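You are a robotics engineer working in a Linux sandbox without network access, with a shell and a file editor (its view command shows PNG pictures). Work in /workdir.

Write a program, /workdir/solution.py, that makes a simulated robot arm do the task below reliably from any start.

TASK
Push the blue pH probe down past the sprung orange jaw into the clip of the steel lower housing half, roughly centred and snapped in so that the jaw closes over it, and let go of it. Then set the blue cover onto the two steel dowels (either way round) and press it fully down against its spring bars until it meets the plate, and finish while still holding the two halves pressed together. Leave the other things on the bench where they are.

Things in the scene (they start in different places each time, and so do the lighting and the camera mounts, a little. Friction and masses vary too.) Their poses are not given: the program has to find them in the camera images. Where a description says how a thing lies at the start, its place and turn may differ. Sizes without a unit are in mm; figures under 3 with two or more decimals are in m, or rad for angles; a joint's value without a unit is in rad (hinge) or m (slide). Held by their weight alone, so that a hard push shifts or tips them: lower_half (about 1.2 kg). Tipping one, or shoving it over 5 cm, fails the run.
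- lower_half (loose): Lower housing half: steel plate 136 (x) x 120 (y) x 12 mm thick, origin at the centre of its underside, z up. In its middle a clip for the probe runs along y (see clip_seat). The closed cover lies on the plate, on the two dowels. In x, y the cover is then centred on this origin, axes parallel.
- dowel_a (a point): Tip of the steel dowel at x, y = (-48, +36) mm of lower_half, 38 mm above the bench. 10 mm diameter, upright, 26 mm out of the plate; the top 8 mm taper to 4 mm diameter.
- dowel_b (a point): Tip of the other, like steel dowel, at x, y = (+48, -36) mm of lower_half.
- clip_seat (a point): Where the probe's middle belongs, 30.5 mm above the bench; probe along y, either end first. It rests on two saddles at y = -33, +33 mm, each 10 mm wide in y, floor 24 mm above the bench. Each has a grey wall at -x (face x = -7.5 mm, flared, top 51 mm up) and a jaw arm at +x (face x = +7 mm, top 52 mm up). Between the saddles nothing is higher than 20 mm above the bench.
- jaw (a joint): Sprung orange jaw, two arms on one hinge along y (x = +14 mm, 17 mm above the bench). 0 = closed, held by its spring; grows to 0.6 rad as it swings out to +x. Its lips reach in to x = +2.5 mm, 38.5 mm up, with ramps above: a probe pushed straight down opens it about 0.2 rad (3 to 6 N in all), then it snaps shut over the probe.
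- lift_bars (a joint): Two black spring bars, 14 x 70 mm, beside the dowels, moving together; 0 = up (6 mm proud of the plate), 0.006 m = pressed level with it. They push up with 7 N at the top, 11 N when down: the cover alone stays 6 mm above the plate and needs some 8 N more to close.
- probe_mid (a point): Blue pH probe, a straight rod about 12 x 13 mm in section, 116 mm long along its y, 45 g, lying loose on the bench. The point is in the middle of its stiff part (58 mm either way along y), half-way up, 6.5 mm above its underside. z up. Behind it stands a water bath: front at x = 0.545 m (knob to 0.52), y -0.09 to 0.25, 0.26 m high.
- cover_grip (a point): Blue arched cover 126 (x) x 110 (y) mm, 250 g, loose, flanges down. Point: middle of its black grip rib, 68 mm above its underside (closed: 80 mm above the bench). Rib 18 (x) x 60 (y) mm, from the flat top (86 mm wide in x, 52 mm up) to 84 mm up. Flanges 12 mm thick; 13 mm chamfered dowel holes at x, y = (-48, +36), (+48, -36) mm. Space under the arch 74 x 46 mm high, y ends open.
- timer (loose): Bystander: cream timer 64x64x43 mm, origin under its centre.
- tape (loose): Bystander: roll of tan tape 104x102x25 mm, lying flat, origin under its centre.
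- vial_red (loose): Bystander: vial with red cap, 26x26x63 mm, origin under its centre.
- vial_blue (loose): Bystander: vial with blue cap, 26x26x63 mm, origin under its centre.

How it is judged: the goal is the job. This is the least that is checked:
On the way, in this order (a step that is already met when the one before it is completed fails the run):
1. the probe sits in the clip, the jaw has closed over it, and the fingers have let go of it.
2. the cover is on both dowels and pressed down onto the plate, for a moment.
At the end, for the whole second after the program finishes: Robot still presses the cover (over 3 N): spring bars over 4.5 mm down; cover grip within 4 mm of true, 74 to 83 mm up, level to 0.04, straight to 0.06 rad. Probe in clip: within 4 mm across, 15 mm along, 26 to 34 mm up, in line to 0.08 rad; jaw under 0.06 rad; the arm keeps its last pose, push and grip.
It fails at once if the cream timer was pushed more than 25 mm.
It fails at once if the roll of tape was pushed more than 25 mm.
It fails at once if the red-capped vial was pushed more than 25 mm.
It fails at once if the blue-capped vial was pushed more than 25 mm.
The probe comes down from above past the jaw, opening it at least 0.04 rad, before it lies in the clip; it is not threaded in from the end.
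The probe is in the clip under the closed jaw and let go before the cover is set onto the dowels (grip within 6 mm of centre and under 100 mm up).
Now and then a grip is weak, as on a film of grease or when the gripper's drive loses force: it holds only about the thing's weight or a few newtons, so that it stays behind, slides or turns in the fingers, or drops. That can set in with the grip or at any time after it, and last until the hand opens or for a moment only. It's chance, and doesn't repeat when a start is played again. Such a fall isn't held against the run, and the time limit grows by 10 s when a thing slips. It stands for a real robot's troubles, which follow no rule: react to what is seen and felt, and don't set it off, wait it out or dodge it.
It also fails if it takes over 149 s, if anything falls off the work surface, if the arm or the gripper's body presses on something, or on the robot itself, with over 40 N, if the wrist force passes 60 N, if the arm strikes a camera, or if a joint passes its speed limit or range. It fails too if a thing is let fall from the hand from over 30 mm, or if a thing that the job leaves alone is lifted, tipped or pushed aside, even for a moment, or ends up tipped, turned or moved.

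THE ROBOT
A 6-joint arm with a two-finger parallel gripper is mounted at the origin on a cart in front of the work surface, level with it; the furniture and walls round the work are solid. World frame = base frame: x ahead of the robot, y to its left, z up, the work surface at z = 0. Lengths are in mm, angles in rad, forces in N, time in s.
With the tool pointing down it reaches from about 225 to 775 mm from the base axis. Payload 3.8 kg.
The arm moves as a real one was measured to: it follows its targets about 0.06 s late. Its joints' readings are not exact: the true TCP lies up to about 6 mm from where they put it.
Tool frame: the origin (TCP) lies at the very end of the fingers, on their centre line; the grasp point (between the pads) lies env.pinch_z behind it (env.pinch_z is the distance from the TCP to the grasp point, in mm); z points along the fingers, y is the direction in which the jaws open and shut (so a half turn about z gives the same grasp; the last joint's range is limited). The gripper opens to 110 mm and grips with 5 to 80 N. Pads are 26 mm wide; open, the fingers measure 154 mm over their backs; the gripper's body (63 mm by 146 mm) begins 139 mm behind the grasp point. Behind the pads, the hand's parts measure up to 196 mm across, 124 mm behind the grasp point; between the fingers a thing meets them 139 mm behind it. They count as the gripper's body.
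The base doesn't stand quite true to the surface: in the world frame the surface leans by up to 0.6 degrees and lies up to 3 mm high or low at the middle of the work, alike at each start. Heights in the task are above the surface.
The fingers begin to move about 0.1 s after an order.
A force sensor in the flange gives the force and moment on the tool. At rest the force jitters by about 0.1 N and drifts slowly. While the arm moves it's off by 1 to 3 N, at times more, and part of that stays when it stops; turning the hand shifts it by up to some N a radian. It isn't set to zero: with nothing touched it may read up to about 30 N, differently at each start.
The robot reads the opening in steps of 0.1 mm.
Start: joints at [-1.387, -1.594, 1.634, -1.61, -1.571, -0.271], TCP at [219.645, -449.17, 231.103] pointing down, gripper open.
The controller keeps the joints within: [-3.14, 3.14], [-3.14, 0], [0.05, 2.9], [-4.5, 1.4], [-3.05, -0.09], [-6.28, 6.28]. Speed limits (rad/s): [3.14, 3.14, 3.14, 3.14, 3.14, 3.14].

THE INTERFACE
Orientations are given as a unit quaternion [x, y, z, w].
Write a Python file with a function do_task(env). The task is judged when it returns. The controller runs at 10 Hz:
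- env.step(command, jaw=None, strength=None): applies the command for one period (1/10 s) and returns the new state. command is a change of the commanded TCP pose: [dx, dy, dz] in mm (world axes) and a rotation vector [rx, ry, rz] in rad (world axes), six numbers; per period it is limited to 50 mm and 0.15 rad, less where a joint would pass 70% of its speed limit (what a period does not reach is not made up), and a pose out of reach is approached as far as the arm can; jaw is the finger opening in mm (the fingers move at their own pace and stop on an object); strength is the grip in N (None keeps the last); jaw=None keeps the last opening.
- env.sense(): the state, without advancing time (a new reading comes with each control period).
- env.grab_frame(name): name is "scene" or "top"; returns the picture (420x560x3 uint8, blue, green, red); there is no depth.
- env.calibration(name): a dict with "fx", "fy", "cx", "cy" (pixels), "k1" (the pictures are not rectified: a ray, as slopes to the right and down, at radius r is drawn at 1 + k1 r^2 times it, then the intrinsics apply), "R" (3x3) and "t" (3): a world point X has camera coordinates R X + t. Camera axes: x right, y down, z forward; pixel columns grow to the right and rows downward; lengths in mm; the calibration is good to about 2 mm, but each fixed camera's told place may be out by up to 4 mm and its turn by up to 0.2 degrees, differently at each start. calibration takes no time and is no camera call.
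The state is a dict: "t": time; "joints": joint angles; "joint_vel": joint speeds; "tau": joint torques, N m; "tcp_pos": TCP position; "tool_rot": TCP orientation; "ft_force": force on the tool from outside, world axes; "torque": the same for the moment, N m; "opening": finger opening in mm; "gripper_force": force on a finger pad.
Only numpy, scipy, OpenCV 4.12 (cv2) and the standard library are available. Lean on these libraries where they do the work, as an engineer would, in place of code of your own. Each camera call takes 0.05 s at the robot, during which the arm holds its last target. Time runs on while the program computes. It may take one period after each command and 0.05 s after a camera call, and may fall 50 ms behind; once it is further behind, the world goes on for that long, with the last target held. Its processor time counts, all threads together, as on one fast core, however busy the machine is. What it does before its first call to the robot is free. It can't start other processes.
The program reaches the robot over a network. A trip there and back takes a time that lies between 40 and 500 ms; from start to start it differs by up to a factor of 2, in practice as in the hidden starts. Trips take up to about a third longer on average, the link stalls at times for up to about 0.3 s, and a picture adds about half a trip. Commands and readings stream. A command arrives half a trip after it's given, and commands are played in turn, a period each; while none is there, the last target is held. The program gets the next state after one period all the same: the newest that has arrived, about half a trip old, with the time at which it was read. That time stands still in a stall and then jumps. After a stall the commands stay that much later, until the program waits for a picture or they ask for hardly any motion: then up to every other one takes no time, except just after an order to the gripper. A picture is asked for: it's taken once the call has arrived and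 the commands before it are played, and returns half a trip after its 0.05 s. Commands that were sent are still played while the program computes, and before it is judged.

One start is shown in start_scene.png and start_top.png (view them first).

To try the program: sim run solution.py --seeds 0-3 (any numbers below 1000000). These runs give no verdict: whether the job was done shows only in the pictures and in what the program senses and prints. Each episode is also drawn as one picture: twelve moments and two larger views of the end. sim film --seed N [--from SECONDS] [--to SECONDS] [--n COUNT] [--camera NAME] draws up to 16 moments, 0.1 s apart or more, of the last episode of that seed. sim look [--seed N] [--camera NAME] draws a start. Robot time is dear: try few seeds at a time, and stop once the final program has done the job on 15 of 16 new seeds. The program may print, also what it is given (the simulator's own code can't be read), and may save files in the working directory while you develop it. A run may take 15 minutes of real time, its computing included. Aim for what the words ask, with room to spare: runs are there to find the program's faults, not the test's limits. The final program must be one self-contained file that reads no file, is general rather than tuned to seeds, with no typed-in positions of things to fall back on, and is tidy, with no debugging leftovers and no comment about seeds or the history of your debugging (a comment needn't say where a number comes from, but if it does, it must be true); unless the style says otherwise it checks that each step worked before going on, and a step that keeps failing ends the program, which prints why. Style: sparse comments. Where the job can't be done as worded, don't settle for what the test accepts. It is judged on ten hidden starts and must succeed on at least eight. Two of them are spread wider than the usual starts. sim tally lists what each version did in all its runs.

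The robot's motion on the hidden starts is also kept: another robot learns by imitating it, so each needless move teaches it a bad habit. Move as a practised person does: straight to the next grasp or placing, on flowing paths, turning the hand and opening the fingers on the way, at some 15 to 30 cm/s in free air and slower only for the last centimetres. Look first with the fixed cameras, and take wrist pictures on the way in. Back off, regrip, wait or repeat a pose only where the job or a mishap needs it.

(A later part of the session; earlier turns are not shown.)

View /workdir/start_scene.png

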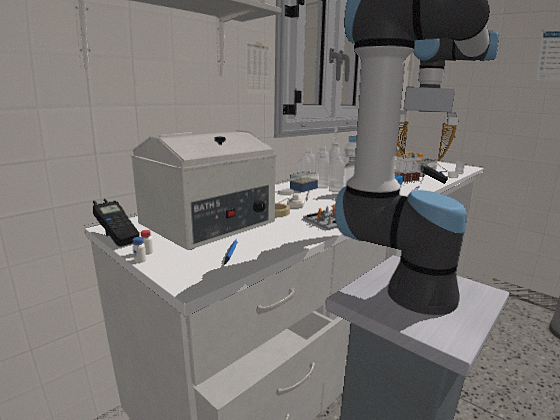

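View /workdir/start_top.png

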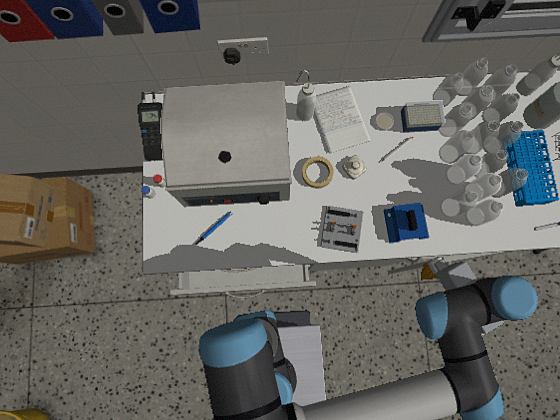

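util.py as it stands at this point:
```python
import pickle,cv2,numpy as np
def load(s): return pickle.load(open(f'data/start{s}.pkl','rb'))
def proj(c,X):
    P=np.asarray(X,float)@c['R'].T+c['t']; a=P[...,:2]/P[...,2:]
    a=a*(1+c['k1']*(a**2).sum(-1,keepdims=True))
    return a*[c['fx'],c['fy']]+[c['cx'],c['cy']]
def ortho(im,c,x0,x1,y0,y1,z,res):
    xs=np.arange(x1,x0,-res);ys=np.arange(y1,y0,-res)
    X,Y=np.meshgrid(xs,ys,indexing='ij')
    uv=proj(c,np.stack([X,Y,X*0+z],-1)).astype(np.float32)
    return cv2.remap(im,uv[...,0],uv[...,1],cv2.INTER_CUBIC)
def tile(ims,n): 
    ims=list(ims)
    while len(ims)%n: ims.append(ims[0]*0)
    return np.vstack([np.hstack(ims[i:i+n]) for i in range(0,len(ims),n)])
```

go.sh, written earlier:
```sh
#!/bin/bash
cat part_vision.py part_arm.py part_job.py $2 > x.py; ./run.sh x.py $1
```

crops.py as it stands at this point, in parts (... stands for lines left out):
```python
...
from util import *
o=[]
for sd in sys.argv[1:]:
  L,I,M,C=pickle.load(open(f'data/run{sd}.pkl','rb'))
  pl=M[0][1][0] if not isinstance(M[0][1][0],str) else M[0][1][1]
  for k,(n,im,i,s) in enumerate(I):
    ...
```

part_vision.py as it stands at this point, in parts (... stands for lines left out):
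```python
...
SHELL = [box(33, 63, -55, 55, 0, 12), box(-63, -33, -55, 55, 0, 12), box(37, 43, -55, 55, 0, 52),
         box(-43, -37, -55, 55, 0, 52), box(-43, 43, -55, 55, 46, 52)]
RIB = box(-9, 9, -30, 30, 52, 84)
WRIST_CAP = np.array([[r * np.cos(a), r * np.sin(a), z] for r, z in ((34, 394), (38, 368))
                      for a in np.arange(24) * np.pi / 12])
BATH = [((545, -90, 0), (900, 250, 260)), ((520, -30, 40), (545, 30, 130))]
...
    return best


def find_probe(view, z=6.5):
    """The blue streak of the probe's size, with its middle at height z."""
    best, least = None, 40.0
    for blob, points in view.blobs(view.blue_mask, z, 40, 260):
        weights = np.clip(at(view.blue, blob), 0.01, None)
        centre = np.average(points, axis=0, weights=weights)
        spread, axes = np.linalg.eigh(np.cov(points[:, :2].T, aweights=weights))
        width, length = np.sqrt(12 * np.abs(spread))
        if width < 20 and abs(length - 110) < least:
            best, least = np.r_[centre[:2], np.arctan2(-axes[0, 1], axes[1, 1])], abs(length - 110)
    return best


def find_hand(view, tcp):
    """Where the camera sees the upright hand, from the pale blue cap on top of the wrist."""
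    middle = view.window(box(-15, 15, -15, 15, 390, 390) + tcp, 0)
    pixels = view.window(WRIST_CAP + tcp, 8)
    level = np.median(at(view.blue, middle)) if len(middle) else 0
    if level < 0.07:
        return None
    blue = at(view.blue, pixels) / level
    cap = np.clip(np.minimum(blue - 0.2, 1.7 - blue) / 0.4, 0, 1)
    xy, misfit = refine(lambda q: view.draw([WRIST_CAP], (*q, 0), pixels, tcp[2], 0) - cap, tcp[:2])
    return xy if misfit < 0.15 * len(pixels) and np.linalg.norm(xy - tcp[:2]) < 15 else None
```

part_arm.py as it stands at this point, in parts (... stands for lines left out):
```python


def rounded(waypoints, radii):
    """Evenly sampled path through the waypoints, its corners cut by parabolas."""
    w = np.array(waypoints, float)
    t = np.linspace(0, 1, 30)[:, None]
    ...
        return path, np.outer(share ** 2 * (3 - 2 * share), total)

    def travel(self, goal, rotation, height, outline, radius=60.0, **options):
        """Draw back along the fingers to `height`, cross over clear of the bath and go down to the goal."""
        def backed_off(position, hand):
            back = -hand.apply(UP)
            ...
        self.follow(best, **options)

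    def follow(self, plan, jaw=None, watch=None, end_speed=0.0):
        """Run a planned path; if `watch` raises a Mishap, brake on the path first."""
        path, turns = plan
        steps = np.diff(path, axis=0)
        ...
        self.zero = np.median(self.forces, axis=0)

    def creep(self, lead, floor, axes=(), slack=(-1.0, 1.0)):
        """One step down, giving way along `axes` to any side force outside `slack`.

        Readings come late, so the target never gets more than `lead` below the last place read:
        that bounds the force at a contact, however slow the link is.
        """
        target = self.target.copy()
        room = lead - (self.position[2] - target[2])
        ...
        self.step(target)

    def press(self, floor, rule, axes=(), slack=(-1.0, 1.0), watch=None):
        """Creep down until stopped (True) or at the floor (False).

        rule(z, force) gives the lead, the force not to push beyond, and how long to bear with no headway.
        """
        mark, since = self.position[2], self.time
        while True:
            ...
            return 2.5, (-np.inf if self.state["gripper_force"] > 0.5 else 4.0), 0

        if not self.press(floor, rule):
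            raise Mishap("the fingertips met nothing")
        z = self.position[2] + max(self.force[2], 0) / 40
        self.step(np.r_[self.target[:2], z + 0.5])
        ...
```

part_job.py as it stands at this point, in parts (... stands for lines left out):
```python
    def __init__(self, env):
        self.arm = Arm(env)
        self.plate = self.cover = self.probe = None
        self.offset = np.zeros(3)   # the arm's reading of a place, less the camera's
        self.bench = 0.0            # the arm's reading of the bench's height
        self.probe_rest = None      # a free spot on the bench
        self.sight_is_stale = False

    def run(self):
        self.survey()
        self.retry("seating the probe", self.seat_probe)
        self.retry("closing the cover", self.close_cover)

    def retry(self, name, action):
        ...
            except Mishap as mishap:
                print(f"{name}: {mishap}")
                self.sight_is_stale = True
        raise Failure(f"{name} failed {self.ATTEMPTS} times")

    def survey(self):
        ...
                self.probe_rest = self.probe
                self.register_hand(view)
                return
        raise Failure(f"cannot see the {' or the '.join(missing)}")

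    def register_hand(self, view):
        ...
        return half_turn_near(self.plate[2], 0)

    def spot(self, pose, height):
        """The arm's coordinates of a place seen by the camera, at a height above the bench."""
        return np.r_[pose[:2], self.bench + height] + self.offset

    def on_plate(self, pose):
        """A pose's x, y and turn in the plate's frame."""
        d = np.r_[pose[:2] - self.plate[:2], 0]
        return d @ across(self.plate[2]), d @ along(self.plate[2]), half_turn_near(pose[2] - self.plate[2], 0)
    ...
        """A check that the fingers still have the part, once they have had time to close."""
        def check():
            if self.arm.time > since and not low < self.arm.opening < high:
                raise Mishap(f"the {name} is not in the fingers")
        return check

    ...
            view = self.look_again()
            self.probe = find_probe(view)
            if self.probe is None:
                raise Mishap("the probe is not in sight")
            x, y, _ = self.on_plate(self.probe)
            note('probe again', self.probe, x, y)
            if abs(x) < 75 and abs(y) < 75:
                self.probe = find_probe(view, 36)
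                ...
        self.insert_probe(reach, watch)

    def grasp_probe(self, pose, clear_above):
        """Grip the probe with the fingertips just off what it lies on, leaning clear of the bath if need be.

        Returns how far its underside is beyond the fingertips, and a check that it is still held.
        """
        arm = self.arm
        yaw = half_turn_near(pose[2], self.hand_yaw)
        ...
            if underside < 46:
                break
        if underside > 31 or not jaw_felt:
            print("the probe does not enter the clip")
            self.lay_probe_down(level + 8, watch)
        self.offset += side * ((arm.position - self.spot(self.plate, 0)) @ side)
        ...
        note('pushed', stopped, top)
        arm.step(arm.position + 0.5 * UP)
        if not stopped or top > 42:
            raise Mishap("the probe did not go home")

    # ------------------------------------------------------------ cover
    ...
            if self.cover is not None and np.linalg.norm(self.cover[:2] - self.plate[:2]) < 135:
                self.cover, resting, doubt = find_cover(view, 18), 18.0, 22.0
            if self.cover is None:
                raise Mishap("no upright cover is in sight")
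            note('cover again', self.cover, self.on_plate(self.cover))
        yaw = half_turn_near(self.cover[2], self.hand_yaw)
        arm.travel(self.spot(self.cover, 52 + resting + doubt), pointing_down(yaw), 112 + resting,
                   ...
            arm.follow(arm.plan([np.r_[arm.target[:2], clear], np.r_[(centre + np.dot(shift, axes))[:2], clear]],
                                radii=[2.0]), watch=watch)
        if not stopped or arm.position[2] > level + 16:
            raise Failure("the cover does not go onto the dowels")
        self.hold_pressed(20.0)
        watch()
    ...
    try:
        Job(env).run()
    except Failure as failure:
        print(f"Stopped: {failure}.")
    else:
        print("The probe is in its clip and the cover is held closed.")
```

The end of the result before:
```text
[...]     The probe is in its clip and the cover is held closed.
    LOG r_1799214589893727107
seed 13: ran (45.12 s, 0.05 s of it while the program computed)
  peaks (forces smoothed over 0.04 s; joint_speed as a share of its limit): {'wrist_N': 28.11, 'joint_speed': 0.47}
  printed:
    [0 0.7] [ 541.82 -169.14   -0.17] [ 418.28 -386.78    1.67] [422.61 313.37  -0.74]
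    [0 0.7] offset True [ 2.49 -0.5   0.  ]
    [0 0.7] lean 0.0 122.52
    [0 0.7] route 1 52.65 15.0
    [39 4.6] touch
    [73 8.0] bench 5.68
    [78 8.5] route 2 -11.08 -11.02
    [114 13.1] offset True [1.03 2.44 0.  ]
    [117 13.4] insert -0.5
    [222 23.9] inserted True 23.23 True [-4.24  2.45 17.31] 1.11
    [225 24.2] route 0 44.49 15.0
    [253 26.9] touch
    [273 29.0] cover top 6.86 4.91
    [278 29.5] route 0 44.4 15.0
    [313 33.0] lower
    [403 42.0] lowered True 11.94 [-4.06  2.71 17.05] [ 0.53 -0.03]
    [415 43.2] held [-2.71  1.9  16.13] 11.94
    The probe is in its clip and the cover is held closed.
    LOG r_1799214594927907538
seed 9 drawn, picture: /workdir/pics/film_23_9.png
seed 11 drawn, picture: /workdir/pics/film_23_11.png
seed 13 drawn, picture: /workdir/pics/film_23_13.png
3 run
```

```bash
cd /workdir; cat > plot.py <<'E'
import sys
from util import *
rows=[]
for sd in sys.argv[1:]:
    L,I,M,C=pickle.load(open(f'data/run{sd}.pkl','rb'))
    im=np.full((330,1900,3),255,np.uint8); T=np.array([s['t'] for _,s,_ in L]); sc=1880/max(45,T[-1])
    P=np.array([s['tcp_pos'] for _,s,_ in L]); F=np.array([s['ft_force'] for _,s,_ in L]); F-=F[0]
    for y in range(0,40,10): cv2.line(im,(0,270-y*7),(1900,270-y*7),(220,220,220))
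    for t in range(0,150,5): cv2.putText(im,str(t),(int(t*sc),325),0,.4,(0,0,0))
    u=np.unique(T,return_index=True)[1]; V=np.linalg.norm(np.gradient(P[u],T[u],axis=0),axis=1)
    for t,y,c in((T,P[:,2]*1.8,(0,0,0)),(T,F[:,2]*7,(0,0,255)),(T,F[:,0]*7,(255,0,0)),(T,F[:,1]*7,(0,160,0)),(T,np.array([s['opening'] for _,s,_ in L])*2,(200,0,200)),(T[u],V*.8,(0,190,255))):
        cv2.polylines(im,[np.c_[t*sc,270-y].astype(np.int32)],False,c,1,16)
    cv2.putText(im,sd,(5,15),0,.6,(0,0,0)); rows.append(im)
cv2.imwrite('pics/p.png',np.vstack(rows))
E
python3 plot.py 9 11 13
```

View /workdir/pics/p.png

View /workdir/pics/film_23_13.png

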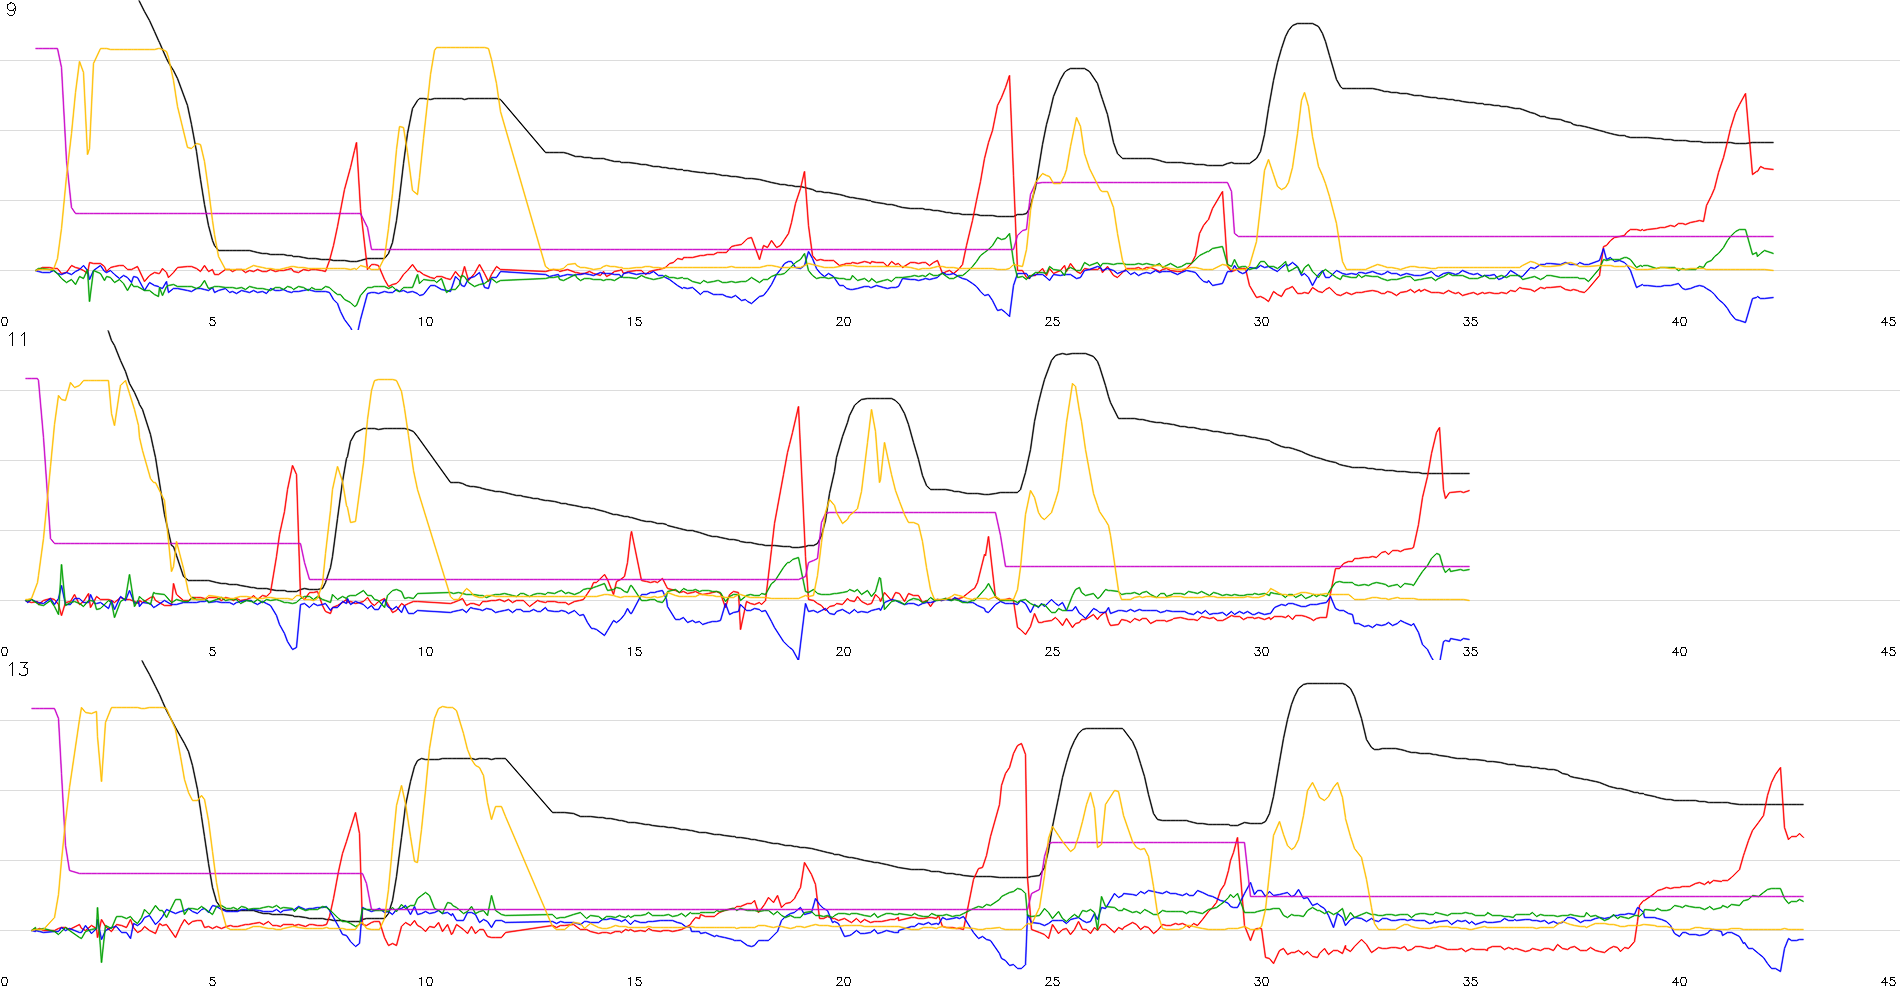

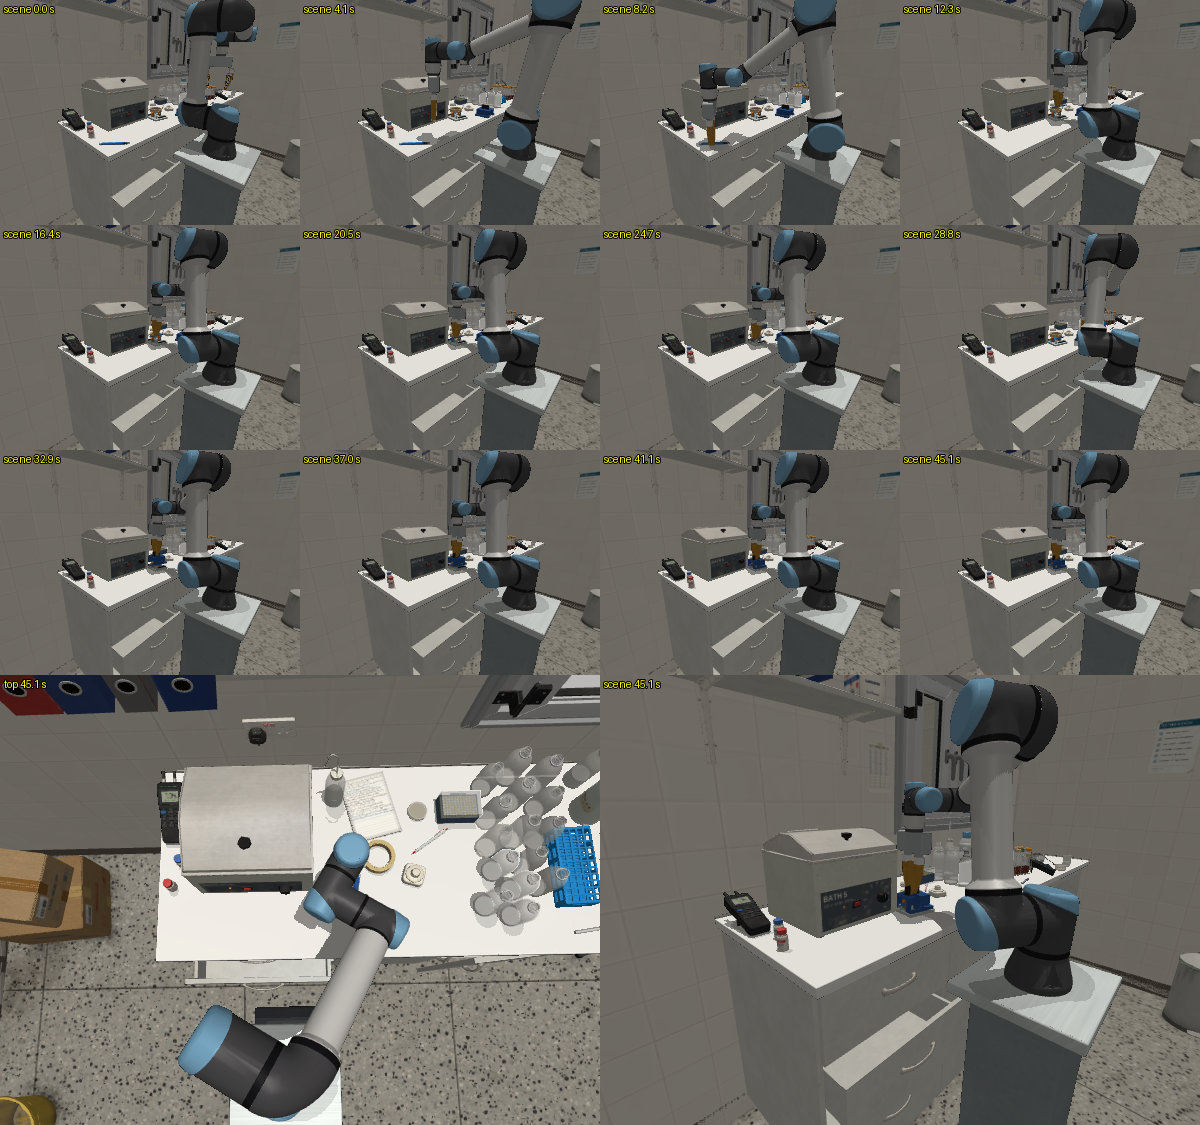

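```bash
cd /workdir; python3 - <<'E'
s=open('part_vision.py').read()
a=s.index('def find_probe'); 
s=s[:a]+'''def find_probe(view, z=6.5):
    """The blue streak of the probe's size, its middle at height z; along(yaw) points to its black tail."""
    best, least = None, 40.0
    for blob, points in view.blobs(view.blue_mask, z, 40, 260):
        weights = np.clip(at(view.blue, blob), 0.01, None)
        centre = np.average(points, axis=0, weights=weights)
        spread, axes = np.linalg.eigh(np.cov(points[:, :2].T, aweights=weights))
        width, length = np.sqrt(12 * np.abs(spread))
        if width < 20 and abs(length - 110) < least:
            best, least = np.r_[centre[:2], np.arctan2(-axes[0, 1], axes[1, 1])], abs(length - 110)
    if best is None:
        return None

    def brightness_beyond(pose):
        beyond = view.project(place([(0, y, 0) for y in range(62, 84, 2)], pose, z))
        return at(view.grey, beyond.round().astype(int)).mean()

    return min(best, best + [0, 0, np.pi], key=brightness_beyond)


def find_hand(view, tcp, rotation):
    """Where the camera sees the hand, judging by the pale blue cap on top of the wrist."""
    cap = rotation.apply(WRIST_CAP)
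    middle = view.window(box(-15, 15, -15, 15, 0, 0) + cap.mean(0) + tcp, 0)
    pixels = view.window(cap + tcp, 8)
    level = np.median(at(view.blue, middle)) if len(middle) else 0
    if level < 0.07:
        return None
    blue = at(view.blue, pixels) / level
    pale = np.clip(np.minimum(blue - 0.2, 1.7 - blue) / 0.4, 0, 1)
    xy, misfit = refine(lambda q: view.draw([cap], (*q, 0), pixels, tcp[2], 0) - pale, tcp[:2])
    return xy if misfit < 0.15 * len(pixels) and np.linalg.norm(xy - tcp[:2]) < 15 else None

'''
s=s.replace("r * np.sin(a), z] for r, z in ((34, 394), (38, 368))","r * np.sin(a), -back] for r, back in ((34, 394), (38, 368))")
s=s.replace("WRIST_CAP = ","# In the tool frame.\nWRIST_CAP = ")
s=s.replace("BATH = [","# Fixed furniture to keep clear of: the water bath and its knob.\nBATH = [")
open('part_vision.py','w').write(s)
E
cat > part_arm.py <<'E'

# ---------------------------------------------------------------- moving

def hand_rotation(attitude):
    """For (yaw, lean): fingers down, jaws along across(yaw), the body leaning towards -across(yaw)."""
    yaw, lean = np.transpose(attitude)
    angles = np.stack([yaw, -lean], axis=-1)
    return Rotation.from_euler("ZY", angles) * Rotation.from_matrix([[0, 1, 0], [1, 0, 0], [0, 0, -1]])


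def hand_outline(opening, held=()):
    """Points on the fingers, body, flange and anything held, in the tool frame.

    Each slice is a rectangle: distance behind the fingertips, x from, x to, half width in y.
    """
    finger = opening / 2
    slices = [(d, -14, 14, finger + 5 + 0.27 * d) for d in range(30, 140, 20)]
    slices += [(143, -20, 20, finger + 43), *[(d, -32, 32, 73) for d in (158, 195, 235)], (270, -40, 40, 40)]
    rim = [(u, v) for u in np.linspace(0, 1, 9) for v in np.linspace(-1, 1, 9) if u in (0, 1) or abs(v) == 1]
    return np.array([(x0 + u * (x1 - x0), v * y, -d) for d, x0, x1, y in [*slices, *held] for u, v in rim])


def bath_clearance(outline, positions, attitudes):
    matrices = hand_rotation(attitudes).inv().as_matrix().reshape(-1, 3, 3)
    points = outline @ matrices + np.reshape(positions, (-1, 1, 3))
    gaps = [np.maximum(np.subtract(low, points), points - high) for low, high in BATH]
    return min((np.linalg.norm(np.maximum(g, 0), axis=-1) + np.minimum(g.max(-1), 0)).min() for g in gaps)


def legs(points):
    return np.linalg.norm(np.diff(points, axis=0), axis=1)


def rounded(waypoints, radii):
    """Evenly sampled path through the waypoints, its corners cut by parabolas."""
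    w = np.array(waypoints, float)
    t = np.linspace(0, 1, 30)[:, None]
    points = [w[:1]]
    for i, radius in enumerate(radii, 1):
        ends = []
        for j in (i - 1, i + 1):
            share = 0.95 if j in (0, len(w) - 1) else radius / (radius + radii[j - 1])
            ends.append(w[i] + (w[j] - w[i]) * min(share, radius / (np.linalg.norm(w[j] - w[i]) + 1e-9)))
        points.append((1 - t) ** 2 * ends[0] + 2 * t * (1 - t) * w[i] + t ** 2 * ends[1])
    points = np.vstack(points + [w[-1:]])
    s = np.r_[0, np.cumsum(legs(points))]
    even = np.linspace(0, s[-1], int(np.clip(s[-1], 12, 400)))
    return np.column_stack([np.interp(even, s, c) for c in points.T])


class Arm:
    SPEED, ACCELERATION, TURN_RATE = 280.0, 550.0, 1.3
    STIFFNESS, CONTACT_STIFFNESS = 22.0, 16.0   # N/mm: the arm alone, and with fingers and part

    def __init__(self, env):
        self.env = env
        self.camera = env.calibration("top")
        self.state = env.sense()
        self.target = np.array(self.state["tcp_pos"], float)
        self.rotation = Rotation.from_quat(self.state["tool_rot"])
        x, y, _ = self.rotation.apply([0, 1, 0])
        self.attitude = np.array([np.arctan2(y, x), 0.0])
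        self.path_end = self.target[2]
        self.forces = deque([self.state["ft_force"]], maxlen=3)
        self.zero = np.zeros(3)

    @property
    def position(self):
        return np.asarray(self.state["tcp_pos"])

    @property
    def opening(self):
        return self.state["opening"]

    @property
    def force(self):
        return self.state["ft_force"] - self.zero

    @property
    def time(self):
        return self.state["t"]

    def look(self):
        view = View(self.env.grab_frame("top"), self.camera)
        self.state = self.env.sense()
        return view

    def step(self, target=None, attitude=None, jaw=None, strength=None):
        target = self.target if target is None else np.array(target, float)
        self.attitude = self.attitude if attitude is None else attitude
        rotation = hand_rotation(self.attitude)
        command = np.r_[target - self.target, (rotation * self.rotation.inv()).as_rotvec()]
        self.state = self.env.step(command, jaw=jaw, strength=strength)
        self.target, self.rotation = target, rotation
        self.forces.append(self.state["ft_force"])

    def set_height(self, z, **grip):
        self.step(np.r_[self.target[:2], z], **grip)

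    def hold(self, seconds, **grip):
        for _ in range(round(seconds / DT)):
            self.step(**grip)

    def catch_up(self):
        """Wait for the readings to show the arm at its target."""
        for _ in range(20):
            if np.linalg.norm(self.position - self.target) < 1:
                break
            self.step()

    def plan(self, waypoints, radii=(), attitude=None, turn=(0.0, 1.0)):
        """The path from here, and the attitude along it, which changes between two shares of the way."""
        path = rounded([self.target, *waypoints], radii)
        change = np.zeros(2) if attitude is None else attitude - self.attitude
        share = np.clip((np.linspace(0, 1, len(path)) - turn[0]) / (turn[1] - turn[0]), 0, 1)
        return path, self.attitude + np.outer(share ** 2 * (3 - 2 * share), change)

    def travel(self, goal, attitude, height, outline, radius=60.0, **options):
        """Draw back along the fingers to `height`, cross over clear of the bath and go down to the goal."""
        def backed_off(position, hand):
            back = -hand_rotation(hand).apply(UP)
            return position + back * max(height - position[2], 0) / back[2]

        start, end = backed_off(self.target, self.attitude), backed_off(goal, attitude)
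        lift = [start] if start[2] > self.target[2] + 1 else []
        drop = [end] if end[2] > goal[2] + 1 else []
        detours = [[]]
        for x in (460, 440, 410):
            line = [np.r_[min(x, p[0]), p[1:]] for p in np.linspace(start, end, 9)]
            detours += [[p] for p in line[2:7]] + [[line[1], line[7]]]
        detours.sort(key=lambda via: round(legs([start, *via, end]).sum()))
        wanted = min(15, bath_clearance(outline, [goal, self.target], [attitude, self.attitude]) - 1)
        best, widest = None, -np.inf
        for via in detours:
            lengths = legs([self.target, start, *via, end, goal])
            turn = (0.9 * lengths[0] / lengths.sum(), 1 - 0.8 * lengths[-1] / lengths.sum())
            radii = [radius] * len(lift) + [150.0] * len(via) + [radius] * len(drop)
            path, attitudes = self.plan(lift + via + drop + [goal], radii, attitude, turn)
            gap = bath_clearance(outline, path[::12], attitudes[::12])
            if gap > widest:
                best, widest = (path, attitudes), gap
            if gap >= wanted:
                break
        note('route', len(via), float(widest), float(wanted))
        self.follow(best, **options)

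    def follow(self, plan, jaw=None, watch=None, end_speed=0.0):
        """Run a planned path; if `watch` raises a Mishap, brake on the path first."""
        path, attitudes = plan
        ds = legs(path) + 1e-9
        bend = legs(np.diff(path, axis=0) / ds[:, None]) / ds[1:]
        spin = legs(attitudes)[1:] / ds[1:]
        v = np.minimum(np.sqrt(self.ACCELERATION / (bend + 1e-9)), self.TURN_RATE / (spin + 1e-9))
        v = np.r_[0, np.minimum(v, self.SPEED), end_speed]
        for i in range(len(ds)):
            v[i + 1] = min(v[i + 1], np.sqrt(v[i] ** 2 + 2 * self.ACCELERATION * ds[i]))
        for i in reversed(range(len(ds))):
            v[i] = min(v[i], np.sqrt(v[i + 1] ** 2 + 1.4 * self.ACCELERATION * ds[i]))
        times = np.r_[0, np.cumsum(2 * ds / (v[1:] + v[:-1]))]
        self.path_end = path[-1, 2]

        def go(t):
            pose = np.array([np.interp(t, times, c) for c in np.c_[path, attitudes].T])
            self.step(pose[:3], pose[3:], jaw=jaw)

        for t in np.linspace(0, times[-1], int(np.ceil(times[-1] / DT)) + 1)[1:]:
            go(t)
            try:
                if watch:
                    watch()
            except Mishap:
                for more in np.cumsum([0.75, 0.5, 0.25]):
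                    go(t + more * DT)
                raise

    def creep(self, lead, floor, axes=(), slack=(-1.0, 1.0)):
        """One step down, giving way along `axes` to any side force outside `slack`.

        Readings come late, so the target never gets more than `lead` below the last place read:
        that bounds the force at a contact, however slow the link is.
        """
        target = self.target.copy()
        room = np.clip(lead - (min(self.position[2], self.path_end) - target[2]), 0, lead)
        target[2] = max(target[2] - 0.35 * room, min(floor, target[2]))
        for axis in axes:
            side = self.force @ axis
            excess = side - np.clip(side, *slack)
            shift = (self.position - target) @ axis + 0.15 * excess
            if shift * excess > 0:
                target += axis * np.clip(shift, -0.5, 0.5)
        self.step(target)

    def zero_on_the_way(self, floor):
        """Start creeping down, and zero the force once the fast move before has died away."""
        arrived = 0
        for _ in range(20):
            self.creep(2.2, floor)
            arrived += self.position[2] < self.path_end + 1.5
            if arrived == 2:
                break
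        self.zero = np.median(self.forces, axis=0)

    def press(self, floor, rule, axes=(), slack=(-1.0, 1.0), watch=None):
        """Creep down until stopped (True) or at the floor (False).

        rule(z, force) gives the lead, the force not to push beyond, and how long to bear with no headway.
        """
        mark, since = self.position[2], self.time
        while True:
            z, force = self.position[2], self.force[2]
            lead, limit, patience = rule(z, force)
            if z < mark - 0.4:
                mark, since = z, self.time
            if force >= limit and self.time - since >= patience:
                return True
            if self.time - since > 2 + patience or z < floor + 0.4:
                return z > floor + 1.5
            self.creep(lead if force < limit else 0, floor, axes, slack)
            if watch:
                watch()

    def touch(self, floor):
        """Lower the open fingertips onto what is below and ease off it. Returns its height."""
        self.zero_on_the_way(floor)
        if not self.press(floor, lambda z, force: (2.8, -np.inf if self.state["gripper_force"] > 0.5 else 4, 0)):
            raise Mishap("the fingertips met nothing")
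        z = self.position[2] + max(self.force[2], 0) / 40
        self.set_height(z + 0.5)
        return z

    def hold_force(self, force):
        """Settle on a downward push; True once it is read back."""
        for _ in range(4):
            now = self.force[2]
            self.set_height(self.position[2] - now / self.STIFFNESS - (force - now) / self.CONTACT_STIFFNESS)
            until = self.time + 1.1
            while self.time < until:
                self.step()
            note('held', self.force, self.position[2])
            if abs(self.force[2] - force) < 6:
                return True
        return False

    def grip_check(self, name, thinnest, thickest):
        """A watch that raises a Mishap once the part just gripped is no longer in the fingers."""
        start, lifted, last_felt = self.target[2], False, self.time

        def watch():
            nonlocal lifted, last_felt
            lifted |= self.position[2] > start + 5
            if not lifted or self.state["gripper_force"] > 0.02:
                last_felt = self.time
            if self.opening < thinnest or lifted and self.opening > thickest or self.time > last_felt + 1.5:
                raise Mishap(f"the {name} is not in the fingers")
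        return watch

E
cat > part_job.py <<'E'

# ---------------------------------------------------------------- the job

def probe_outline(tail_side):
    """The hand with the probe, whose tail points along tail_side * x of the tool."""
    return hand_outline(12, [(6, -60 * tail_side, 92 * tail_side, 6)])


class Job:
    ATTEMPTS = 5
    GRIP = 20.0

    def __init__(self, env):
        self.arm = Arm(env)
        self.plate = self.cover = self.probe = self.probe_start = None
        self.offset = np.zeros(3)   # the arm's reading of a place, less the camera's
        self.bench = 0.0            # the arm's reading of the bench's height

    def run(self):
        self.survey()
        self.retry("seating the probe", self.seat_probe)
        self.retry("closing the cover", self.close_cover)

    def retry(self, name, action):
        for attempt in range(self.ATTEMPTS):
            try:
                return action(self.look_again() if attempt else None)
            except Mishap as mishap:
                print(f"Trouble {name}: {mishap}.")
        raise Failure(f"{name} failed {self.ATTEMPTS} times")

    def survey(self):
        for _ in range(3):
            view = self.arm.look()
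            self.plate, self.cover, self.probe = find_plate(view), find_cover(view), find_probe(view)
            missing = [name for name in ("plate", "cover", "probe") if getattr(self, name) is None]
            if not missing:
                note(self.plate, self.cover, self.probe)
                self.probe_start = self.probe
                self.register_hand(view)
                return
        raise Failure(f"cannot see the {' or the '.join(missing)}")

    def register_hand(self, view):
        """Compare where the arm and the camera put the hand, which is at rest in the picture."""
        seen = find_hand(view, self.arm.target, self.arm.rotation)
        if seen is not None:
            self.offset[:2] = self.arm.target[:2] - seen
        note('offset', seen is not None, self.offset, self.arm.position - self.arm.target)

    def look_again(self):
        """Let go, draw the hand back out of the camera's way and take a new picture."""
        arm = self.arm
        aside = np.array([240, np.copysign(220, arm.target[1]), 150])
        if np.linalg.norm(aside - arm.target) > 1:
            arm.hold(0.2, jaw=max(arm.opening, 26))
            arm.travel(aside, self.square, 140, hand_outline(44))
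        view = arm.look()
        plate = find_plate(view)
        if plate is not None:
            self.plate = plate
        return view

    @property
    def square(self):
        """The upright attitude with the jaws across the clip."""
        return np.array([half_turn_near(self.plate[2], 0), 0])

    def spot(self, pose, height):
        """The arm's coordinates of a place seen by the camera, at a height above the bench."""
        return np.r_[pose[:2], self.bench + height] + self.offset

    def on_plate(self, pose):
        """A pose's x, y and turn in the plate's frame."""
        d = np.r_[pose[:2] - self.plate[:2], 0]
        return d @ across(self.plate[2]), d @ along(self.plate[2]), half_turn_near(pose[2] - self.plate[2], 0)

    # ------------------------------------------------------------ probe

    def seat_probe(self, new_view):
        if new_view is not None:
            self.probe = find_probe(new_view)
            if self.probe is None:
                raise Mishap("the probe is not in sight")
            note('probe again', self.probe, np.array(self.on_plate(self.probe)))
            if np.abs(self.on_plate(self.probe)[:2]).max() < 78:
                self.probe = find_probe(new_view, 36)
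                return self.recover_probe_from_plate()
        yaw = half_turn_near(self.probe[2], self.square[0])
        tail = np.sign(np.cos(yaw - self.probe[2]))
        room, room_reversed = (bath_clearance(probe_outline(side), self.spot(self.plate, 25), self.square)
                               for side in (tail, -tail))
        if room < min(2, room_reversed):
            yaw, tail = yaw - np.copysign(np.pi, yaw - self.square[0]), -tail
        note('tail', tail, room, room_reversed)
        self.bench, watch = self.grasp_probe(self.probe, yaw, 11)
        self.insert_probe(probe_outline(tail), watch)

    def grasp_probe(self, pose, yaw, slow_from):
        """Grip the probe with the fingertips just off what it lies on, leaning clear of the bath if need be.

        Returns the height of that surface and a watch on the grip.
        """
        arm = self.arm
        opening, lean = 40.0, 0.0
        if bath_clearance(hand_outline(opening), self.spot(pose, 0), (yaw, 0)) < 12:
            opening = 28.0
            outline = hand_outline(opening)
            leans = sorted(np.linspace(-0.48, 0.48, 33), key=abs)
            gaps = np.array([bath_clearance(outline, np.r_[pose[:2], 6], (yaw, lean)) for lean in leans])
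            lean = leans[np.argmax(gaps >= min(10, gaps.max() - 1))]
            note('lean', float(lean), float(gaps.max()))
        tilt = abs(np.sin(lean))
        low_tip = (opening / 2 + 3) * tilt
        goal = np.r_[pose[:2], slow_from + low_tip] + 2 * np.sin(lean) * across(yaw)
        if opening < 40:
            # Little room between bath and probe: check the hand's place before the last stretch.
            above = goal - 22 * hand_rotation((yaw, lean)).apply(UP)
            arm.travel(above + self.offset, (yaw, lean), 95, outline, jaw=opening)
            self.register_hand(arm.look())
            arm.follow(arm.plan([goal + self.offset]), end_speed=10)
        else:
            arm.travel(goal + self.offset, (yaw, lean), 95, hand_outline(opening), jaw=opening, end_speed=10)
        note('touch')
        surface = arm.touch(floor=-12) - low_tip
        note('bench', surface)
        if tilt > 0.05:
            # A leaning hand sinks as it closes, to keep its lower fingertip at the bench.
            for jaw in np.linspace(opening, 13, 6)[1:]:
                arm.set_height(arm.target[2] - 1.3 * tilt, jaw=jaw, strength=self.GRIP)
        arm.hold(0.5, jaw=0, strength=self.GRIP)
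        return surface, arm.grip_check("probe", 6, 19)

    def insert_probe(self, outline, watch):
        arm = self.arm
        side = across(self.plate[2])
        level = arm.target[2]   # the hand's height with the probe's underside at the bench
        aim = 0.5
        arm.travel(self.spot(self.plate, 58 + level - self.bench), self.square, 95, outline, watch=watch)
        self.register_hand(arm.look())
        watch()
        arm.zero = np.array(arm.state["ft_force"])

        def rule(z, force):
            nonlocal first_contact
            if first_contact is None and force > 1.5:
                first_contact = z
            if z - level < 31:
                return 2.8, 13.0, 0
            entered = z - level < 46 or first_contact is not None and z < first_contact - 3
            return (4.5, 20.0, 1.2) if entered else (3.5, 9.0, 0.9)

        for shift in (aim, -7, 8):
            start = self.spot(self.plate, 0) + shift * side
            if shift == aim:
                start[2] = arm.target[2] - 2
                arm.follow(arm.plan([start]), end_speed=8)
            else:
                start[2] = arm.position[2] + 3
                arm.follow(arm.plan([np.r_[arm.target[:2], start[2]], start], [2.0]))
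                arm.catch_up()
            note('insert', shift)
            first_contact = None
            stopped = arm.press(level + 17, rule, [side], (-4.5, 0.5), watch)
            underside = arm.position[2] - level
            note('inserted', stopped, underside, (first_contact or 0) - level, arm.force, (arm.position - self.spot(self.plate, 0)) @ side)
            if underside < 47:
                break
        else:
            self.lay_probe_down(level + 15, watch)
            raise Mishap("the probe does not enter the clip")
        self.offset += side * ((arm.position - self.spot(self.plate, 0)) @ side - aim)
        arm.set_height(arm.position[2] + 0.3, jaw=20)
        arm.hold(0.2)
        if first_contact is None or first_contact - level < 33:
            raise Mishap("the jaw was not felt")
        if stopped and underside < 30:
            self.bench += np.clip(underside - 24, -1, 3)
        else:
            print("The probe did not reach its seat in the fingers; pushing it home.")
            arm.follow(arm.plan([self.spot(self.plate, 66)]))
            arm.hold(0.2, jaw=0)
            arm.catch_up()
            self.push_probe_home()

    def push_probe_home(self):
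        """From above the clip, push a probe that lies in its mouth down with the closed fingertips."""
        arm = self.arm
        arm.zero = np.array(arm.state["ft_force"])
        arm.follow(arm.plan([self.spot(self.plate, 63) - across(self.plate[2])]), end_speed=8)
        stopped = arm.press(self.bench + 30,
                            lambda z, force: (4.0, 22.0, 1.2) if z > self.bench + 42 else (2.8, 13.0, 0))
        top = arm.position[2] - self.bench
        note('pushed', stopped, top)
        arm.set_height(arm.position[2] + 2)
        if not stopped or top > 41:
            raise Mishap("the probe did not go home")

    def recover_probe_from_plate(self):
        """Push the probe home if it fell into the clip's mouth, or else take it back to the bench."""
        arm = self.arm
        x, y, turn = self.on_plate(self.probe)
        if abs(x) < 6 and abs(y) < 12 and abs(turn) < 0.1:
            arm.travel(self.spot(self.plate, 66), self.square, 95, hand_outline(12), jaw=0)
            self.register_hand(arm.look())
            return self.push_probe_home()
        posts = place([(x, y, 0) for x in (-12, 8) for y in (-33, 33)] + [(-48, 36, 0), (48, -36, 0)], self.plate)

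        def room(shift):
            tips = place([(x, shift + y, 0) for x in (-22, -8, 8, 22) for y in (-12, 0, 12)], self.probe)
            return min(np.linalg.norm(tips[:, None] - posts, axis=-1).min(), 14) - 0.05 * abs(shift)

        grip = self.probe + max(range(-36, 37, 4), key=room) * along(self.probe[2])
        _, watch = self.grasp_probe(grip, half_turn_near(grip[2], self.square[0]), self.bench + 56)
        self.lay_probe_down(self.bench + 25, watch)
        raise Mishap("the probe had fallen across the plate")

    def lay_probe_down(self, slow_from, watch):
        """Put the probe down in front of the bath, on the side it came from."""
        arm = self.arm
        goal = np.array([430, np.clip(self.probe_start[1], 30, 150), slow_from])
        arm.travel(goal, (0, 0), 95, hand_outline(12, [(6, -92, 92, 6)]), watch=watch, end_speed=10)
        arm.zero_on_the_way(self.bench - 5)
        arm.press(self.bench - 5, lambda z, force: (2.8, 6.0, 0))
        arm.set_height(arm.position[2] + 0.3)

    # ------------------------------------------------------------ cover

    def close_cover(self, new_view):
        arm = self.arm
        highest = 4.5   # how high its underside may be
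        if new_view is not None:
            self.cover = find_cover(new_view)
            if self.cover is not None and np.linalg.norm(self.cover[:2] - self.plate[:2]) < 135:
                self.cover, highest = find_cover(new_view, 18), 45.0
            if self.cover is None:
                raise Mishap("no upright cover is in sight")
            note('cover again', self.cover, np.array(self.on_plate(self.cover)))
        yaw = half_turn_near(self.cover[2], self.square[0])
        arm.travel(self.spot(self.cover, 52 + highest), (yaw, 0), 112 + highest, hand_outline(44),
                   jaw=44, end_speed=10)
        # With the fingertips on its top, the cover can be pressed even if the grip is poor.
        note('touch')
        underside = arm.touch(floor=self.bench + 44) - 52 - self.bench
        note('cover underside', underside)
        arm.hold(0.5, jaw=0, strength=self.GRIP)
        watch = arm.grip_check("cover", 12, 24)
        goal = self.spot(self.plate, 52 + 42)
        if underside < 6:
            self.bench += underside / 2
            goal[2] += underside / 2
        elif new_view is not None:
            # Its height is known now, and with it where along the rib the fingers are.
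            pose = find_cover(new_view, underside)
            if pose is not None:
                goal -= along(self.square[0]) * ((pose - self.cover)[:2] @ along(yaw)[:2])
        x, y, turn = self.on_plate(self.cover)
        if np.hypot(x, y) < 5 and abs(turn) < 0.08 and underside < 26:
            arm.catch_up()
            arm.zero = np.array(arm.state["ft_force"])
        else:
            outline = hand_outline(18, [(-52, -55, 55, 63), (0, -55, 55, 43)])
            arm.travel(goal, self.square, self.bench + 52 + max(78, underside + 60), outline,
                       radius=45.0, watch=watch, end_speed=10)
            arm.zero_on_the_way(self.bench + 52)
        self.lower_cover(watch)

    def lower_cover(self, watch):
        arm = self.arm
        level = self.bench + 52   # the hand's height with the cover's underside at the bench
        floor, closed = level + 6, level + 15.5
        axes = [across(self.plate[2]), along(self.plate[2])]
        centre = arm.target.copy()

        def rule(z, force):
            if z - level > 33:
                return 3.0, 9.0, 0.9
            return (7.0 if force < 3 and z - level > 18 else 2.2), 16.0, (0.9 if z > closed else 0)

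        for shift in [None, (0, 6), (0, -6), (6, 0), (-6, 0), (6, 6), (-6, -6), (6, -6), (-6, 6)]:
            if shift:
                clear = level + 42
                aside = np.r_[(centre + np.dot(shift, axes))[:2], clear]
                arm.follow(arm.plan([np.r_[arm.target[:2], clear], aside], [2.0]), watch=watch)
                arm.catch_up()
            note('lower', shift)
            stopped = arm.press(floor, rule, axes, watch=watch)
            note('lowered', stopped, arm.position[2] - level, arm.force, (arm.position - centre) @ np.transpose(axes))
            if not shift and arm.position[2] > closed:
                # The cover may have slid down in the fingers: ease the grip so that they follow it.
                arm.step(strength=5)
                stopped = arm.press(floor, lambda z, force: (3.0, 22.0, 1.2) if z > closed else (2.2, 16.0, 0),
                                    axes, watch=watch)
                arm.step(strength=self.GRIP)
                note('eased', stopped, arm.position[2] - level, arm.force)
            if arm.position[2] <= closed:
                break
        else:
            raise Failure("the cover does not go onto the dowels")
        if not stopped:
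            raise Failure("the cover went down without meeting the plate")
        if not arm.hold_force(20.0):
            raise Failure("the push on the cover does not settle")
        watch()


def do_task(env):
    try:
        Job(env).run()
    except Failure as failure:
        print(f"Stopped: {failure}.")
    else:
        print("The probe is in its clip and the cover is held closed.")
E
cat > t7.py <<'E'
exec(open('part_vision.py').read()+open('part_arm.py').read())
from util import load
for s in range(16):
    d=load(s); v=View(d['top'],d['ctop']); print(s,np.round(along(find_probe(v)[2]),1)[:2],end='; ')
print(hand_rotation((.3,.4)).as_matrix().round(2), hand_rotation([(.3,.4),(0,0)]).as_matrix().shape)
E
python3 t7.py; ./go.sh 5,7,12,14
```

```text
0 [-0.7 -0.7]; 1 [0.6 0.8]; 2 [-0. -1.]; 3 [ 0.8 -0.6]; 4 [-0.5 -0.8]; 5 [0.1 1. ]; 6 [0.2 1. ]; 7 [0.5 0.8]; 8 [0.1 1. ]; 9 [0.6 0.8]; 10 [ 0.8 -0.6]; 11 [-0.3  1. ]; 12 [-0.2 -1. ]; 13 [-0.7 -0.7]; 14 [-0.7 -0.7]; 15 [-0.7  0.7]; [[-0.3   0.88  0.37]
 [ 0.96  0.27  0.12]
 [ 0.    0.39 -0.92]] (2, 3, 3)
seed 5: ran (48.5 s, 0.06 s of it while the program computed)
  peaks (forces smoothed over 0.04 s; joint_speed as a share of its limit): {'wrist_N': 27.74, 'joint_speed': 0.39}
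  printed:
    [0 0.6] [ 481.31 -260.83   -0.15] [ 537.92 -450.14    0.39] [520.69 225.2   -0.05]
    [0 0.6] offset True [ 3.56 -2.16  0.  ] [0. 0. 0.]
    [0 0.6] tail 1.0 92.25 123.17
    [0 0.6] lean 0.42 13.44
    [0 0.6] route 0 18.12 14.71
    [36 4.9] offset True [0.72 4.73 0.  ] [-0.   -0.01 -0.03]
    [41 5.4] touch
    [67 8.0] bench 4.45
    [77 9.0] route 1 16.11 15.0
    Trouble seating the probe: the probe is not in the fingers.
    [90 10.3] route 0 42.0 15.0
    [109 13.0] probe again [506.84 226.28  -0.06] [-47.56 485.45   0.09]
    [109 13.0] tail 1.0 87.5 117.93
    [109 13.0] lean 0.3 27.09
    [109 13.0] route 0 22.66 15.0
    [129 15.8] offset True [0.86 4.93 0.  ] [-0.   -0.01 -0.01]
    [134 16.3] touch
    [160 18.9] bench 4.32
    [170 19.9] route 1 12.1 11.68
    [201 23.8] offset True [4.07 1.37 0.  ] [-0.03  0.02 -0.04]
    [204 24.0] insert 0.5
    [279 31.6] inserted True 25.0 47.84 [-5.6   3.36 13.94] 0.52
    [282 31.9] route 0 143.2 15.0
    [307 34.4] touch
    [323 36.0] cover underside 1.15
    [328 36.5] route 0 121.48 15.0
    [358 39.5] lower None
    [418 45.5] lowered True 12.32 [-3.32  3.18 17.56] [0.31 0.19]
    [430 46.7] held [-3.97  2.9  17.97] 70.2
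    The probe is in its clip and the cover is held closed.
    LOG r_1799214819570018981
seed 7: ran (41.16 s, 0.06 s of it while the program computed)
  peaks (forces smoothed over 0.04 s; joint_speed as a share of its limit): {'wrist_N': 28.13, 'joint_speed': 0.54}
  printed:
    [0 0.7] [ 476.31 -175.81   -0.19] [ 537.68 -378.45    0.54] [518.05 240.28  -0.58]
    [0 0.7] offset True [ 2.3  -0.49  0.  ] [0. 0. 0.]
    [0 0.7] tail 1.0 43.04 56.79
    [0 0.7] lean 0.45 10.75
    [0 0.7] route 0 17.04 13.74
    [37 5.3] offset True [0.15 3.8  0.  ] [-0.01 -0.   -0.01]
    [42 5.8] touch
    [70 8.7] bench 4.7
    [80 9.7] route 1 15.12 14.22
    [114 14.1] offset True [2.08 1.7  0.  ] [-0.03  0.02 -0.04]
    [116 14.3] insert 0.5
    [198 22.5] inserted True 26.33 48.92 [-5.52  2.32 14.  ] 1.81
    [201 22.8] route 0 63.58 15.0
    [227 25.4] touch
    [252 27.8] cover underside -0.73
    [257 28.4] route 0 40.27 15.0
    [287 31.4] lower None
    [353 38.0] lowered True 11.47 [-4.99  3.64 17.95] [ 0.31 -1.42]
    [366 39.3] held [-3.89  3.36 18.18] 70.12
    The probe is in its clip and the cover is held closed.
    LOG r_1799214812427226167
seed 12: ran (41.13 s, 0.07 s of it while the program computed)
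  peaks (forces smoothed over 0.04 s; joint_speed as a share of its limit): {'wrist_N': 30.75, 'joint_speed': 0.37}
  printed:
    [0 0.6] [ 438.57 -273.38   -0.23] [ 612.95 -309.07    0.1 ] [486.95  92.92   2.96]
    [0 0.6] offset True [ 4.68 -3.34  0.  ] [0. 0. 0.]
    [0 0.6] tail -1.0 153.55 123.79
    [0 0.6] lean 0.21 45.52
    [0 0.6] route 0 14.92 12.89
    [32 4.8] offset True [2.86 0.84 0.  ] [-0.01  0.   -0.02]
    [37 5.3] touch
    [66 8.2] bench 4.76
    [76 9.2] route 0 11.2 10.2
    [105 13.1] offset True [ 3.94 -0.42  0.  ] [-0.03  0.03 -0.04]
    [107 13.2] insert 0.5
    [200 22.6] inserted True 24.69 49.75 [-2.75  2.59 13.46] 0.77
    [203 22.8] route 0 168.67 15.0
    [227 25.3] touch
    [248 27.4] cover underside 0.29
    [253 27.9] route 0 145.14 15.0
    [284 30.9] lower None
    [354 38.0] lowered True 12.93 [-4.05  2.7  16.66] [ 0.54 -0.34]
    [367 39.3] held [-3.44  2.53 18.19] 70.48
    The probe is in its clip and the cover is held closed.
    LOG r_1799214810896935547
seed 14: ran (36.5 s, 0.06 s of it while the program computed)
  peaks (forces smoothed over 0.04 s; joint_speed as a share of its limit): {'wrist_N': 25.94, 'joint_speed': 0.55}
  printed:
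    [0 0.4] [ 434.38 -250.83    0.25] [ 549.45 -399.8     2.17] [514.52 246.18   2.41]
    [0 0.4] offset True [ 3.2  -4.15  0.  ] [0. 0. 0.]
    [0 0.4] tail -1.0 124.09 124.09
    [0 0.4] lean 0.39 13.55
    [0 0.4] route 0 15.17 12.42
    [37 4.8] offset True [ 2.6  -1.31  0.  ] [-0.   -0.01 -0.02]
    [42 5.3] touch
    [64 7.5] bench 4.88
    [74 8.5] route 0 9.24 8.24
    [106 12.4] offset True [ 3.39 -2.98  0.  ] [-0.03  0.02 -0.06]
    [108 12.6] insert 0.5
    [172 19.0] inserted True 25.73 48.12 [-7.    1.61 14.05] -0.21
    [175 19.3] route 0 123.14 15.0
    [201 21.9] touch
    [221 23.8] cover underside -0.21
    [226 24.4] route 0 112.75 15.0
    [256 27.4] lower None
    [318 33.6] lowered True 12.04 [-2.38  1.35 17.12] [ 0.35 -0.65]
    [330 34.8] held [-2.    0.85 16.21] 70.58
    The probe is in its clip and the cover is held closed.
    LOG r_1799214805973959931
seed 5 drawn, picture: /workdir/pics/film_27_5.png
seed 7 drawn, picture: /workdir/pics/film_27_7.png
seed 12 drawn, picture: /workdir/pics/film_27_12.png
seed 14 drawn, picture: /workdir/pics/film_27_14.png
4 run
```

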